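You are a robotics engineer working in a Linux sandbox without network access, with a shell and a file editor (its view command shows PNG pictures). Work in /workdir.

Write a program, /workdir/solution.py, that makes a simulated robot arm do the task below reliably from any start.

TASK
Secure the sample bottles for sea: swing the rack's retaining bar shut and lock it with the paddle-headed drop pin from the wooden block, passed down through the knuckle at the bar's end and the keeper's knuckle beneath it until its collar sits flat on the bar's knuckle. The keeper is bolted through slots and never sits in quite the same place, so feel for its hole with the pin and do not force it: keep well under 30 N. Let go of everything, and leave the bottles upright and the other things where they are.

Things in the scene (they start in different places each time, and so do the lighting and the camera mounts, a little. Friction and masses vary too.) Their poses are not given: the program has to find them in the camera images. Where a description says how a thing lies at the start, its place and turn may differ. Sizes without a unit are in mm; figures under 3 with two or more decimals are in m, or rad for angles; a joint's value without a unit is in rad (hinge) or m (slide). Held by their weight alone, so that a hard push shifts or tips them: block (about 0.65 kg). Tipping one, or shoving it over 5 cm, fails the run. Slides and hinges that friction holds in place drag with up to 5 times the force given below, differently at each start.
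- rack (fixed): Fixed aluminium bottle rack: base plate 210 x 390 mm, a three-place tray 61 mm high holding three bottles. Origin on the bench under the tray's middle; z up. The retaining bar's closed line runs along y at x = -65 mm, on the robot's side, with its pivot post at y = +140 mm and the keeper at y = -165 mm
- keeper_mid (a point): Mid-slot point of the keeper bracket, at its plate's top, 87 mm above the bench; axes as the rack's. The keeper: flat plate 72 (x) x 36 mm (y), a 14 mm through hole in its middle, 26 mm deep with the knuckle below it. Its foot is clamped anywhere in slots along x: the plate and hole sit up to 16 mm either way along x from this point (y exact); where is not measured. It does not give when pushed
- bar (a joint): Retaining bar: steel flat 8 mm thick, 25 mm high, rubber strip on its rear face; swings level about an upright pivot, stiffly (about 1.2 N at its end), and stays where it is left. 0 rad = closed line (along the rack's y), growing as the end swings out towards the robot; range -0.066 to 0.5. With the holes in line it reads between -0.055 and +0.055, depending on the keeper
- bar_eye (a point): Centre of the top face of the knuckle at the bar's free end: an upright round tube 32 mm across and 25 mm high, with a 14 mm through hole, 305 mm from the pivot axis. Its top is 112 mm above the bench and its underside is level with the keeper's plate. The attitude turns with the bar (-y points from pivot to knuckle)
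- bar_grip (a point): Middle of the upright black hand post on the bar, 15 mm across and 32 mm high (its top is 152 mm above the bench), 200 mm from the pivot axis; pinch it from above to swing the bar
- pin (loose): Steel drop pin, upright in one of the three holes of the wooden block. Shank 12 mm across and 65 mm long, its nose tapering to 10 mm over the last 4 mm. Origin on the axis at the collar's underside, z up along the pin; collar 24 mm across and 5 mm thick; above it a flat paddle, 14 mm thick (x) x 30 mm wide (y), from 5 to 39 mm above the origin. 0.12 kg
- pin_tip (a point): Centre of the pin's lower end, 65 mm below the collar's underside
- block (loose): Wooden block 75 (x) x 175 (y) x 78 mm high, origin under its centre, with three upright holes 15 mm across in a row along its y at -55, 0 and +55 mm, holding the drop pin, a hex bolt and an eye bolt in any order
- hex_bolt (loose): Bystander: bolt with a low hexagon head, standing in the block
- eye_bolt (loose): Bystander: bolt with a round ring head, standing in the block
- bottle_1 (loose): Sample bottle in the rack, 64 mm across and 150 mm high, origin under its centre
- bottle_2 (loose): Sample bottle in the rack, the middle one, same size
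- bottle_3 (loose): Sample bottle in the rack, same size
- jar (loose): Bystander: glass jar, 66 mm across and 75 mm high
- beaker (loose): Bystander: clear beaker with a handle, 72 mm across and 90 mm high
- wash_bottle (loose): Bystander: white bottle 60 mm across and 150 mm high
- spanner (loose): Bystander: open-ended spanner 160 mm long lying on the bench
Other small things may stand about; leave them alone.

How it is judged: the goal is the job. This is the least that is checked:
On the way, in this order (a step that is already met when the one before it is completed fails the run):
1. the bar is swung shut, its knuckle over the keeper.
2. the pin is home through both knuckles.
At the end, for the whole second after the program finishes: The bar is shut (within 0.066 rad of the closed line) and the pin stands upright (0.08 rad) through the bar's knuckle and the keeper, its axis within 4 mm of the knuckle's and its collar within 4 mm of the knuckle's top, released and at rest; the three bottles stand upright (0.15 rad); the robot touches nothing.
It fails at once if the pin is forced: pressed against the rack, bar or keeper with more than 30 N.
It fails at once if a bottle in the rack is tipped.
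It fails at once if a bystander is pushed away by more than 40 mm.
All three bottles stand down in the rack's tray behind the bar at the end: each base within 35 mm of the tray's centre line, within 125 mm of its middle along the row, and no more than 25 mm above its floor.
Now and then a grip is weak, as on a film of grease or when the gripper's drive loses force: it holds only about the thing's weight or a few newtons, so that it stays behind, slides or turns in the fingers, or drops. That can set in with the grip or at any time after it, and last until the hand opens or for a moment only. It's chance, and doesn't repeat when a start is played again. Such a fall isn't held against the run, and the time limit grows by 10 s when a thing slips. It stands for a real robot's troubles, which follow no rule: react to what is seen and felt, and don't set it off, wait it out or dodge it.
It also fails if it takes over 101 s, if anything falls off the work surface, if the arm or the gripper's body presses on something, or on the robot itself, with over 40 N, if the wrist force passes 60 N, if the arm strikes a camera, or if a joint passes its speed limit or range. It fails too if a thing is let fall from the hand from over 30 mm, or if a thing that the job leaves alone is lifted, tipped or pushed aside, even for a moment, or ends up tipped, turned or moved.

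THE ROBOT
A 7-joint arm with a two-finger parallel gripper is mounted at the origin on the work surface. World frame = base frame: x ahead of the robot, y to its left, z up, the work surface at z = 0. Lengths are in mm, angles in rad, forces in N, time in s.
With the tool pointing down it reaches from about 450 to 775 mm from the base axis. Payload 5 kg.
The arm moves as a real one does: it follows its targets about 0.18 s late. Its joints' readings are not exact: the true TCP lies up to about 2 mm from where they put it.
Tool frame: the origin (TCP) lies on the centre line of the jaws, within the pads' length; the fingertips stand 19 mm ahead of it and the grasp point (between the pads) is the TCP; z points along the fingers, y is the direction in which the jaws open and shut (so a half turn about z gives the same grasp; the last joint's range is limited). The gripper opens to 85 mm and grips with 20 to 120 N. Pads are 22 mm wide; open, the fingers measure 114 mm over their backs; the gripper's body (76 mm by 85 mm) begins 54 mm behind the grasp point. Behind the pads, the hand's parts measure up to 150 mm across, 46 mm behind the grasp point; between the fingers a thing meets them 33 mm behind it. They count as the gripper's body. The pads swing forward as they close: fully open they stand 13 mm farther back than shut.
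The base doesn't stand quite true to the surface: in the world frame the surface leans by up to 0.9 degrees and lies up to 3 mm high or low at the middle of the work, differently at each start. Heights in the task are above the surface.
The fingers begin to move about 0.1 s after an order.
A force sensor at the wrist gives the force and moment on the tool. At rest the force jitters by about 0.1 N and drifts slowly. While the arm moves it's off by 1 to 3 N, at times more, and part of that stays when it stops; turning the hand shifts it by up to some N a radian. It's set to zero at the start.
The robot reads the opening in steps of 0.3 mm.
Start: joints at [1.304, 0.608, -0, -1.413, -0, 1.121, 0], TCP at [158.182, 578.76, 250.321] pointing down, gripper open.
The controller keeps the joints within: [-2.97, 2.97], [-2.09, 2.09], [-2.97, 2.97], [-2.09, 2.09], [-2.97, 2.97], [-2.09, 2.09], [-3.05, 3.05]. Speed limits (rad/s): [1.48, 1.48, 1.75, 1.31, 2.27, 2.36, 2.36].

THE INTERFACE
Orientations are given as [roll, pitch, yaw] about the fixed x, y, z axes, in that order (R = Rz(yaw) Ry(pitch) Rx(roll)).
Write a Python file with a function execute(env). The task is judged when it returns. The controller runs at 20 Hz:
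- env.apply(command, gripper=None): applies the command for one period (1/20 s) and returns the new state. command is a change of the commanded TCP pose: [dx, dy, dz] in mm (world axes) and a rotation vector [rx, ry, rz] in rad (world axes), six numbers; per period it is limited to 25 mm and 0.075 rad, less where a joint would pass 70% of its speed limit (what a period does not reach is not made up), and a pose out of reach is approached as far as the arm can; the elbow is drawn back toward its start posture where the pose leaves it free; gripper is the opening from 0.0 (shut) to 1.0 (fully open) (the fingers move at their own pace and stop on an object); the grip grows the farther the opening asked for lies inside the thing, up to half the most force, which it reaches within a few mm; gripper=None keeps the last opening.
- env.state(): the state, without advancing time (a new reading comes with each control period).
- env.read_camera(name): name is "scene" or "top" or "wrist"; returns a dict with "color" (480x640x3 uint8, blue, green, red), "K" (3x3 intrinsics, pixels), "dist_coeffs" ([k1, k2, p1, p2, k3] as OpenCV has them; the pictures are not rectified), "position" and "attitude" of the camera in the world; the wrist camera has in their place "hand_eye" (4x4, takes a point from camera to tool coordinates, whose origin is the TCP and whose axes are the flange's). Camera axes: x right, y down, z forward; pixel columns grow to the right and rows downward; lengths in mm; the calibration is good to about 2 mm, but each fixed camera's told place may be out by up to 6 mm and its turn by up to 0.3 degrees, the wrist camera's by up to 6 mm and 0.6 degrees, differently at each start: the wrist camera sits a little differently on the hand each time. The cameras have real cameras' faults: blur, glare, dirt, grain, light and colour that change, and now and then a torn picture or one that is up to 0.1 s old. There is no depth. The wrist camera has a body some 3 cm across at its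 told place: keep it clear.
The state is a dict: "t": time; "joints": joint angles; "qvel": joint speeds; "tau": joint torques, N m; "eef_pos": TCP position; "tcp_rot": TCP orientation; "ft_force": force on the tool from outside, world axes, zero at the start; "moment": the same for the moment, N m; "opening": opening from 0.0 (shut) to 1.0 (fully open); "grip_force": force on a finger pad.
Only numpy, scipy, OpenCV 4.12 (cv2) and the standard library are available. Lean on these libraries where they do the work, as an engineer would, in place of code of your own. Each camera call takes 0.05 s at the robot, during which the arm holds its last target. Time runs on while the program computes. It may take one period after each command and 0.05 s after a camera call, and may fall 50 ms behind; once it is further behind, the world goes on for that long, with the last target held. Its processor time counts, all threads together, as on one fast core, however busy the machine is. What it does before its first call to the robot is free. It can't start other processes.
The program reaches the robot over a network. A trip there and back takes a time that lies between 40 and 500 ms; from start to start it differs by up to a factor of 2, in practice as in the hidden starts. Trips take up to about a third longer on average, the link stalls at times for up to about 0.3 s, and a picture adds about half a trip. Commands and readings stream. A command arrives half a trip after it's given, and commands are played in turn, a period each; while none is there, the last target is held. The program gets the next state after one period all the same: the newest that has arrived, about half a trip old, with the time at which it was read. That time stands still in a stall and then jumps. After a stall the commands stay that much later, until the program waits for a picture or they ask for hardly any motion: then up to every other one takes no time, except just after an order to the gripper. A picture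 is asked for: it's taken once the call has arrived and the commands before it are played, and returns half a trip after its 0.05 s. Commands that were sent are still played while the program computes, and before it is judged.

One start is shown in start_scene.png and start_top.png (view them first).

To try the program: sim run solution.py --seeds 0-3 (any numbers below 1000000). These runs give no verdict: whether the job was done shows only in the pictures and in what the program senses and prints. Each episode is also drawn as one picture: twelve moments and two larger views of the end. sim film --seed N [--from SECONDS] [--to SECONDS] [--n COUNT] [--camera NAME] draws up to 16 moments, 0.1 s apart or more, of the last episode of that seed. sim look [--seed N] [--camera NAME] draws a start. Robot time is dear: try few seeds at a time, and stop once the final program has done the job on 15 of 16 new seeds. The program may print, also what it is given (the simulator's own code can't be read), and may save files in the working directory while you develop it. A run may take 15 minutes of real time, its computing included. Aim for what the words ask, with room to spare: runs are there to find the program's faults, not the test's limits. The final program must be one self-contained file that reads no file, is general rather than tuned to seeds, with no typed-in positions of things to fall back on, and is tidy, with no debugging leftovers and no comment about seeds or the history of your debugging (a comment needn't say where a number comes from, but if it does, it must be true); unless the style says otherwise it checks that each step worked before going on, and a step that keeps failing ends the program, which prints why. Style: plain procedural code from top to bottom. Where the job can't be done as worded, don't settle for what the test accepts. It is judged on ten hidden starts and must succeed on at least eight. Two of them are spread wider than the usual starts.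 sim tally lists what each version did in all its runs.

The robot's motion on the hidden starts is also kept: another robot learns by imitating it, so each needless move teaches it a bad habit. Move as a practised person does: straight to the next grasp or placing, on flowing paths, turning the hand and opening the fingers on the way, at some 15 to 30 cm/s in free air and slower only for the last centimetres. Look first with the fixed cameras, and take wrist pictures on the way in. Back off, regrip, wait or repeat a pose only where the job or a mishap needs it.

View /workdir/start_scene.png

View /workdir/start_top.png

```bash
cd /workdir; ls -la; sim --help; sim run --help; sim look --help; sim film --help; nproc; python3 -V
```

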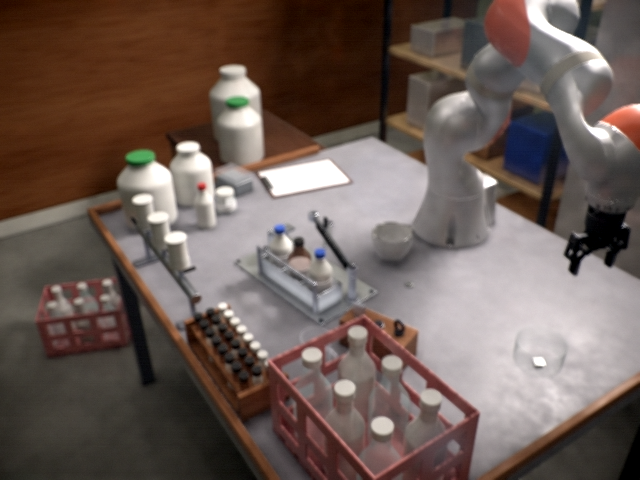

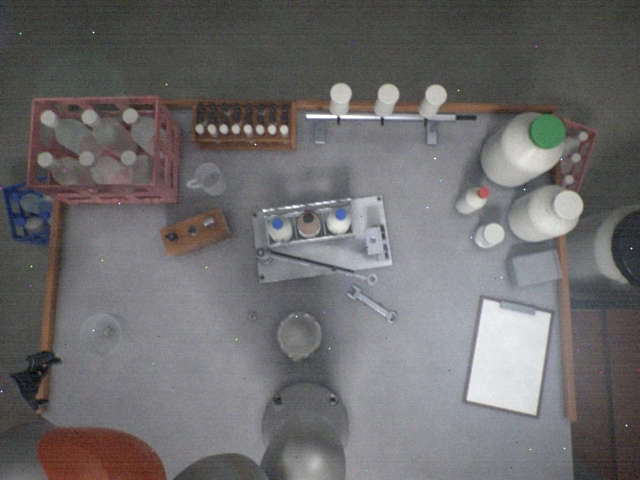

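```text
total 868
drwxr-xr-x  3 agent agent   4096 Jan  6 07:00 .
drwxr-xr-x 23 root  root    4096 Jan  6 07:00 ..
drwxr-xr-x  2 agent agent   4096 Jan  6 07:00 pics
-rw-r--r--  1 agent agent 408318 Jan  1  1970 start_scene.png
-rw-r--r--  1 agent agent 466040 Jan  1  1970 start_top.png
usage: sim [-h] {run,look,film,tally} ...

positional arguments:
  {run,look,film,tally}

options:
  -h, --help            show this help message and exit
usage: sim run [-h] [--seeds SEEDS] [--film] program

positional arguments:
  program

options:
  -h, --help     show this help message and exit
  --seeds SEEDS
  --film
usage: sim look [-h] [--seed SEED] [--camera CAMERA]

options:
  -h, --help       show this help message and exit
  --seed SEED
  --camera CAMERA
usage: sim film [-h] [--seed SEED] [--from START] [--to STOP] [--n N]
                [--camera CAMERA]

options:
  -h, --help       show this help message and exit
  --seed SEED
  --from START
  --to STOP
  --n N
  --camera CAMERA
4
Python 3.13.15
```

```bash
cd /workdir; for s in 0 1 2 3; do sim look --seed $s --camera top; done; sim look --seed 0 --camera wrist; sim look --seed 1; ls pics; sim tally; python3 -c "import cv2,scipy,numpy;print(cv2.__version__,scipy.__version__,numpy.__version__)"; python3 -c "import matplotlib"
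```

```text
picture: /workdir/pics/look_1.png
picture: /workdir/pics/look_2.png
picture: /workdir/pics/look_3.png
picture: /workdir/pics/look_4.png
picture: /workdir/pics/look_5.png
picture: /workdir/pics/look_6.png
look_1.png
look_2.png
look_3.png
look_4.png
look_5.png
look_6.png
no runs yet
4.12.0 1.16.1 2.3.5
Traceback (most recent call last):
  File "<string>", line 1, in <module>
    import matplotlib
ModuleNotFoundError: No module named 'matplotlib'
```

```bash
cd /workdir; python3 -c "
import cv2,numpy as np
I=[cv2.imread(f'pics/look_{i}.png') for i in range(1,7)]
print([i.shape for i in I])
cv2.imwrite('m.png',np.vstack([np.hstack(I[0:2]),np.hstack(I[2:4]),np.hstack(I[4:6])]))"
```

View /workdir/m.png

```text
[(480, 640, 3), (480, 640, 3), (480, 640, 3), (480, 640, 3), (480, 640, 3), (480, 640, 3)]
```

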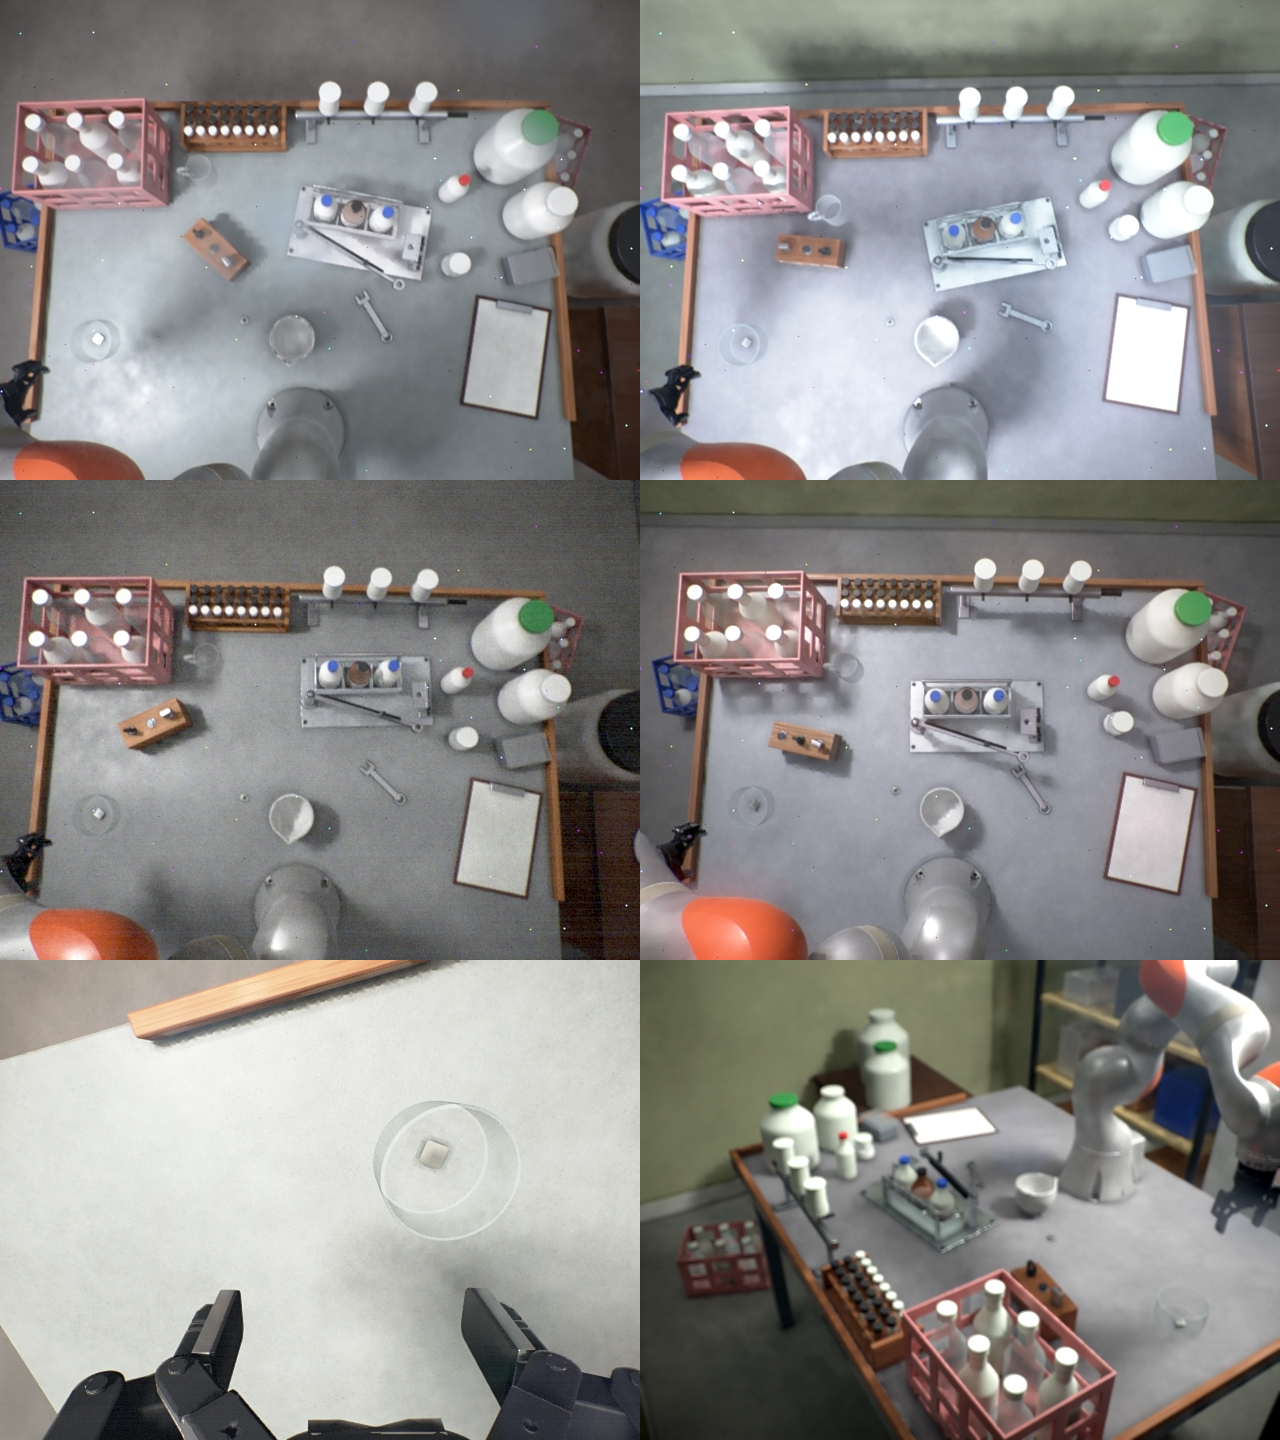

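```bash
cd /workdir; mkdir -p dev data; cat > dev/p0.py <<'E'
import numpy as np, pickle, time, os
def execute(env):
    s=env.state(); print(s)
    d={}
    for n in ['top','scene','wrist']:
        c=env.read_camera(n); d[n]=c
        print(n,{k:v for k,v in c.items() if k!='color'}, env.state()['t'])
    d['s']=s
    k=len([f for f in os.listdir('/workdir/data') if f.startswith('p0')])
    pickle.dump(d,open(f'/workdir/data/p0_{k}.pkl','wb'))
E
time sim run dev/p0.py --seeds 0-1; ls data
```

```text
seed 0: ran (1.92 s)
  peaks (forces smoothed over 0.04 s; joint_speed as a share of its limit): {'wrist_N': 0.02, 'joint_speed': 0.0}
  printed:
    {'t': 0.0, 'joints': array([ 1.30399632e+00,  6.07798040e-01,  7.18351811e-06, -1.41319830e+00,
           -8.41366038e-09,  1.12058952e+00,  6.98110065e-06]), 'qvel': array([-0.00287867, -0.00071355, -0.00253521,  0.00059697,  0.00144611,
            0.00497515,  0.00050926]), 'tau': array([-1.73709907e-01, -5.84346389e+01, -5.77412249e-01,  2.38239115e+01,
           -6.52991975e-01,  1.86706965e-02,  1.56842158e-02]), 'eef_pos': array([158.18156517, 578.76470641, 250.32288285]), 'tcp_rot': array([-3.14158856e+00, -6.79587349e-06,  1.30399524e+00]), 'ft_force': array([0., 0., 0.]), 'moment': array([-0.00141999, -0.0009185 , -0.0021359 ]), 'grip_force': 0.0, 'opening': 0.9985128805620607}
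    top {'K': array([[430.63,   0.  , 314.25],
           [  0.  , 430.56, 244.6 ],
           [  0.  ,   0.  ,   1.  ]]), 'dist_coeffs': array([-0.04981,  0.05189, -0.00034,  0.00079, -0.01515]), 'position': array([ 355.6558192 ,  -46.49200871, 1237.2388165 ]), 'attitude': array([-3.00668445,  0.00641139, -1.57812467])} 0.15
    scene {'K': array([[616.66666667,   0.        , 319.5       ],
           [  0.        , 616.66666667, 239.5       ],
           [  0.        ,   0.        ,   1.        ]]), 'dist_coeffs': array([0., 0., 0., 0., 0.]), 'position': array([1228.70111463, 1197.51778104, 1075.36789636]), 'attitude': array([-2.17267393, -0.01312468,  2.60667345])} 0.375
    wrist {'K': array([[386.78,   0.  , 323.41],
           [  0.  , 386.3 , 243.35],
           [  0.  ,   0.  ,   1.  ]]), 'dist_coeffs': array([-0.05493,  0.06503,  0.00039,  0.0004 , -0.02088]), 'hand_eye': array([[-7.00811309e-04, -9.46679523e-01, -3.22176021e-01,
             8.35583328e+01],
           [ 9.99999735e-01, -7.26701352e-04, -3.99093450e-05,
            -9.67691919e+00],
           [-1.96344391e-04, -3.22175964e-01,  9.46679782e-01,
            -1.23833322e+02],
           [ 0.00000000e+00,  0.00000000e+00,  0.00000000e+00,
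             1.00000000e+00]])} 0.575
seed 1: ran (1.96 s)
  peaks (forces smoothed over 0.04 s; joint_speed as a share of its limit): {'wrist_N': 0.02, 'joint_speed': 0.0}
  printed:
    {'t': 0.0, 'joints': array([ 1.30400080e+00,  6.07802181e-01,  8.07293187e-07, -1.41320273e+00,
            1.18968969e-06,  1.12060157e+00, -1.82040525e-06]), 'qvel': array([-0.00254933, -0.00012205,  0.00336471,  0.00264921,  0.00181508,
            0.00240947,  0.00135991]), 'tau': array([-7.15750779e-01, -5.79921165e+01, -8.20391347e-01,  2.40148166e+01,
           -6.64788537e-01, -8.45445931e-03,  1.53831017e-02]), 'eef_pos': array([158.18055595, 578.75892329, 250.31880431]), 'tcp_rot': array([-3.14159112e+00,  1.38222123e-05,  1.30400276e+00]), 'ft_force': array([0., 0., 0.]), 'moment': array([ 0.00210772, -0.00482237,  0.00142675]), 'grip_force': 0.0, 'opening': 0.9985128805620607}
    top {'K': array([[430.63,   0.  , 314.25],
           [  0.  , 430.56, 244.6 ],
           [  0.  ,   0.  ,   1.  ]]), 'dist_coeffs': array([-0.04981,  0.05189, -0.00034,  0.00079, -0.01515]), 'position': array([ 353.44336659,  -24.55609472, 1257.50320396]), 'attitude': array([-3.00980749e+00,  2.53351782e-03, -1.59082640e+00])} 0.1583
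    scene {'K': array([[616.66666667,   0.        , 319.5       ],
           [  0.        , 616.66666667, 239.5       ],
           [  0.        ,   0.        ,   1.        ]]), 'dist_coeffs': array([0., 0., 0., 0., 0.]), 'position': array([1243.86128395, 1185.87659069, 1013.96545791]), 'attitude': array([-2.15190835, -0.01642751,  2.59637785])} 0.3917
    wrist {'K': array([[386.78,   0.  , 323.41],
           [  0.  , 386.3 , 243.35],
           [  0.  ,   0.  ,   1.  ]]), 'dist_coeffs': array([-0.05493,  0.06503,  0.00039,  0.0004 , -0.02088]), 'hand_eye': array([[-7.00811309e-04, -9.46679523e-01, -3.22176021e-01,
             8.35584205e+01],
           [ 9.99999735e-01, -7.26701352e-04, -3.99093450e-05,
            -9.67537197e+00],
           [-1.96344391e-04, -3.22175964e-01,  9.46679782e-01,
            -1.23836494e+02],
           [ 0.00000000e+00,  0.00000000e+00,  0.00000000e+00,
             1.00000000e+00]])} 0.6
2 run
p0_0.pkl
p0_1.pkl

real	0m10.907s
user	0m0.031s
sys	0m0.022s
```

```bash
cd /workdir; cat > dev/geo.py <<'E'
import numpy as np, cv2, pickle
from scipy.spatial.transform import Rotation as Rot
def T_of(p,rpy):
    T=np.eye(4);T[:3,:3]=Rot.from_euler('xyz',rpy).as_matrix();T[:3,3]=p;return T
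def proj(c,T,P):
    P=np.asarray(P,float).reshape(-1,3);Q=(P-T[:3,3])@T[:3,:3]
    x=Q[:,0]/Q[:,2];y=Q[:,1]/Q[:,2];r=x*x+y*y;k1,k2,p1,p2,k3=c['dist_coeffs']
    f=1+r*(k1+r*(k2+r*k3));K=c['K']
    return np.stack([K[0,0]*(x*f+2*p1*x*y+p2*(r+2*x*x))+K[0,2],K[1,1]*(y*f+p1*(r+2*y*y)+2*p2*x*y)+K[1,2]],1)
def back(c,T,uv,z):
    n=cv2.undistortPoints(np.asarray(uv,float).reshape(-1,1,2),c['K'],c['dist_coeffs']).reshape(-1,2)
    d=np.c_[n,np.ones(len(n))]@T[:3,:3].T
    return T[:3,3]+d*((z-T[2,3])/d[:,2])[:,None]
E
python3 -c "
import sys;sys.path.insert(0,'dev')
from geo import *
o=[]
for k in (0,1):
    c=pickle.load(open(f'data/p0_{k}.pkl','rb'))['top'];T=T_of(c['position'],c['attitude'])
    o.append(cv2.resize(c['color'][150:320,120:460],None,fx=4,fy=4,interpolation=cv2.INTER_CUBIC))
    print(back(c,T,[[[327,201],[388,213],[215,247],[398,284]],[[314,228],[376,218],[170,250],[410,263]]][k],np.array([160,160,78,112])))
cv2.imwrite('m.png',np.vstack(o))"
```

View /workdir/m.png

```text
[[ 614.31991846  -74.1169111   160.        ]
 [ 581.71452671 -229.32385444  160.        ]
 [ 508.64871124  230.49376905   78.        ]
 [ 402.98211784 -257.88402283  112.        ]]
[[ 542.23265579  -24.90945763  160.        ]
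 [ 565.26736696 -186.18202951  160.        ]
 [ 502.80852698  376.08995011   78.        ]
 [ 450.483202   -279.47573606  112.        ]]
```

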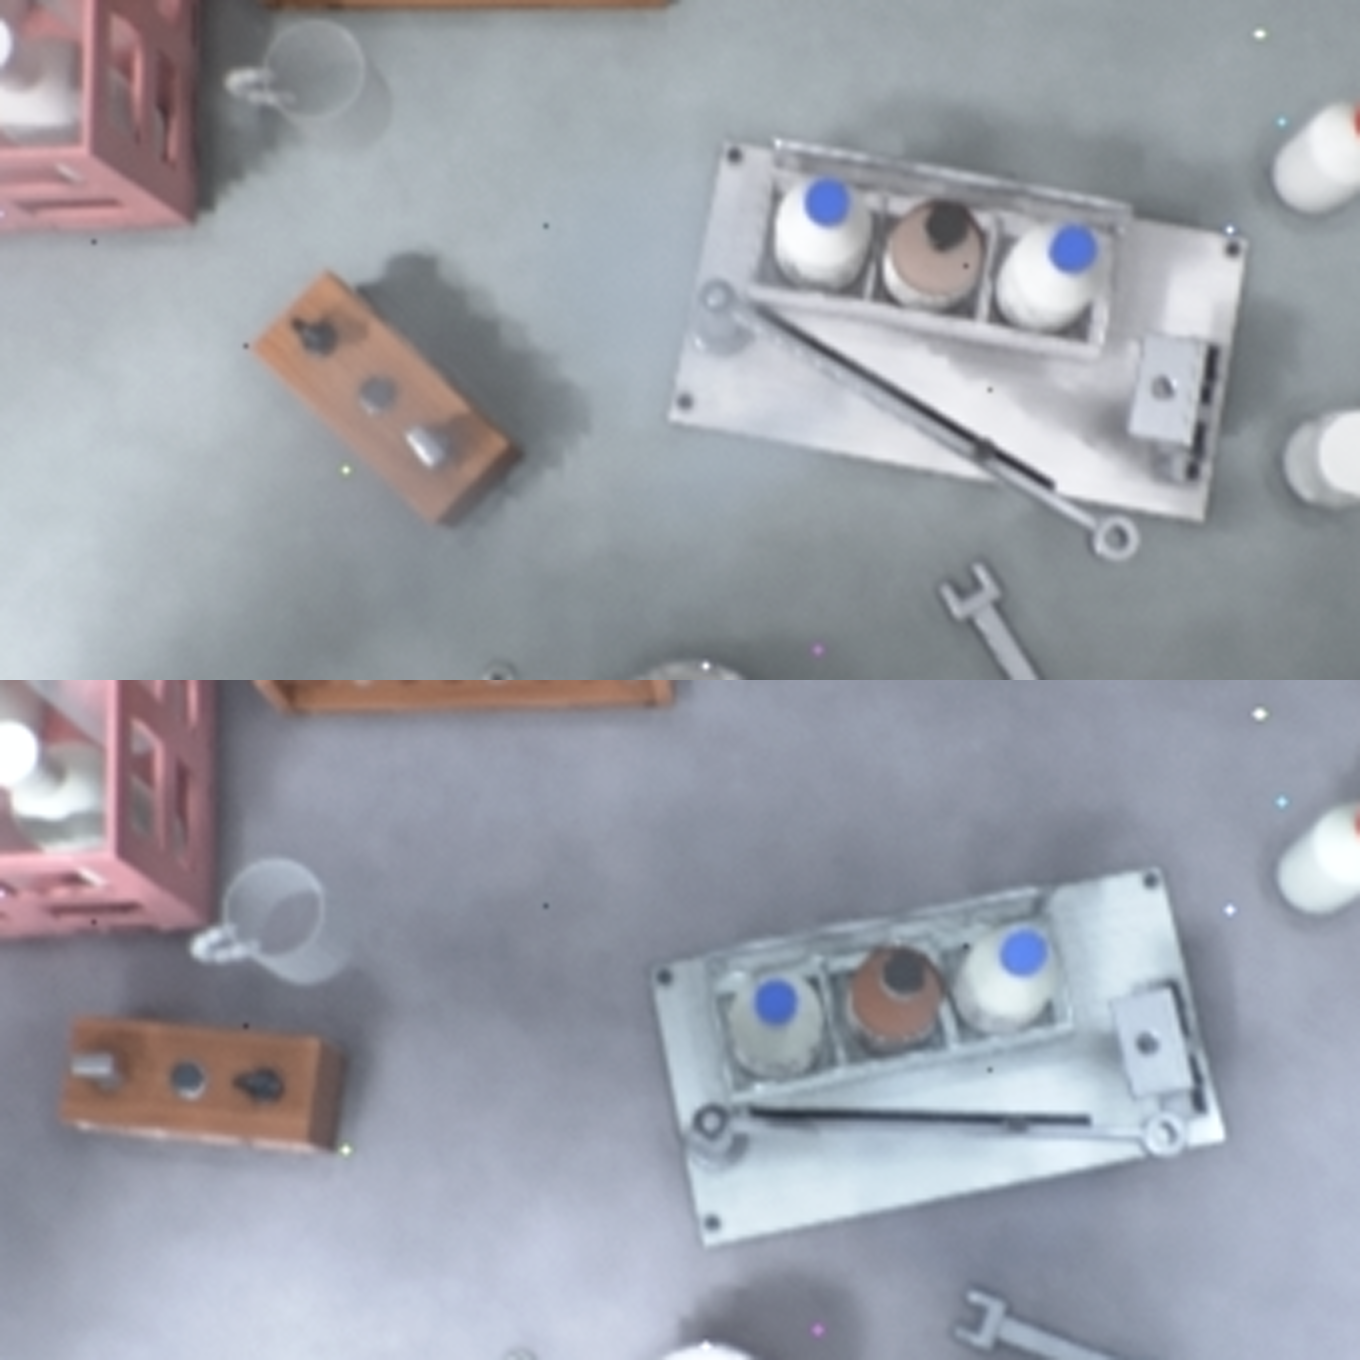

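```bash
cd /workdir; cat > dev/p1.py <<'E'
import numpy as np, pickle, os
from scipy.spatial.transform import Rotation as Rot
def execute(env):
    s=env.state(); cur=np.r_[s['eef_pos'],s['tcp_rot'][2],0.]
    log=[];shots=[]
    def R(q): return Rot.from_euler('xyz',[np.pi,q[4],q[3]])
    def go(q,g=None):
        nonlocal cur
        q=np.array(q,float);a=cur.copy()
        n=int(max(np.linalg.norm(q[:3]-a[:3])/250,abs(q[3]-a[3])/0.7,0.6)*20)
        for i in range(1,n+1):
            u=i/n;u=u*u*(3-2*u);b=a+(q-a)*u
            st=env.apply(np.r_[b[:3]-cur[:3],(R(b)*R(cur).inv()).as_rotvec()],g);cur=b;log.append((cur,st))
        for i in range(12): log.append((cur,env.apply(np.zeros(6),g)))
        c=env.read_camera('wrist');c['s']=env.state();shots.append(c);print(cur,c['s']['eef_pos'].round(2),c['s']['tcp_rot'].round(4),c['s']['t'],c['s']['ft_force'].round(1))
    go(cur)
    go([500,230,260,0.8,0])
    go([500,230,190,0.8,0],0.45)
    go([490,200,170,2.2,0])
    go([500,230,220,-0.6,0],1.0)
    go([490,-150,300,-1.9,0])
    go([470,-170,230,-2.0,0],0.45)
    go([458,-170,190,-2.1,0])
    go([490,-300,230,-0.2,0],0.18)
    go([520,-270,220,-1.7,0.])
    go([500,-260,260,0.9,0.],1.0)
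    pickle.dump((shots,log),open('/workdir/data/p1_0.pkl','wb'))
E
sim run dev/p1.py --seeds 0; python3 -c "
import pickle,cv2,numpy as np
S,L=pickle.load(open('data/p1_0.pkl','rb'))
I=[s['color'] for s in S]+[S[0]['color']]
cv2.imwrite('m.png',np.vstack([np.hstack(I[i:i+2]) for i in (0,2,4)]))
cv2.imwrite('m2.png',np.vstack([np.hstack(I[i:i+2]) for i in (6,8,10)]))"
```

View /workdir/m.png

View /workdir/m2.png

```text
seed 0: ran (31.38 s)
  peaks (forces smoothed over 0.04 s; joint_speed as a share of its limit): {'wrist_N': 1.34, 'joint_speed': 0.45}
  printed:
    [158.18156517 578.76470641 250.32288285   1.30399524   0.        ] [158.18 578.76 250.32] [-3.1416  0.      1.304 ] 1.375 [ 0.2 -0.1 -0. ]
    [500.  230.  260.    0.8   0. ] [499.99 230.   259.99] [3.1416 0.     0.8   ] 4.1417 [-0.  -0.1 -0.3]
    [500.  230.  190.    0.8   0. ] [500.   230.   190.01] [-3.1416  0.      0.8   ] 5.5417 [ 0.2 -0.4 -0. ]
    [490.  200.  170.    2.2   0. ] [490. 200. 170.] [-3.1416  0.      2.2   ] 8.35 [-0.8  0.   0.2]
    [500.  230.  220.   -0.6   0. ] [500.   229.98 219.99] [ 3.1416  0.     -0.6   ] 13.1667 [ 0.8 -1.1 -0. ]
    [ 490.  -150.   300.    -1.9    0. ] [ 490.   -150.    299.98] [ 3.1416  0.     -1.9   ] 15.8333 [-0.5 -1.7 -0.3]
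    [ 470. -170.  230.   -2.    0.] [ 469.99 -170.01  230.  ] [ 3.1416  0.     -2.    ] 17.3 [-0.6 -2.2  0.1]
    [ 458.  -170.   190.    -2.1    0. ] [ 458.   -170.01  190.  ] [ 3.1416  0.     -2.1   ] 18.6917 [-0.8 -2.2  0. ]
    [ 4.9e+02 -3.0e+02  2.3e+02 -2.0e-01  0.0e+00] [ 490. -300.  230.] [-3.1416  0.     -0.2   ] 22.2083 [ 0.9 -0.7 -0.2]
    [ 520.  -270.   220.    -1.7    0. ] [ 520.   -270.01  219.99] [ 3.1416  0.     -1.7   ] 25.3 [-0.6 -1.9 -0.2]
    [ 500.  -260.   260.     0.9    0. ] [ 500.   -260.01  259.99] [-3.1416  0.      0.9   ] 30.0333 [ 0.2  0.1 -0.4]
seed 0 drawn, picture: /workdir/pics/film_3_0.png
1 run
```

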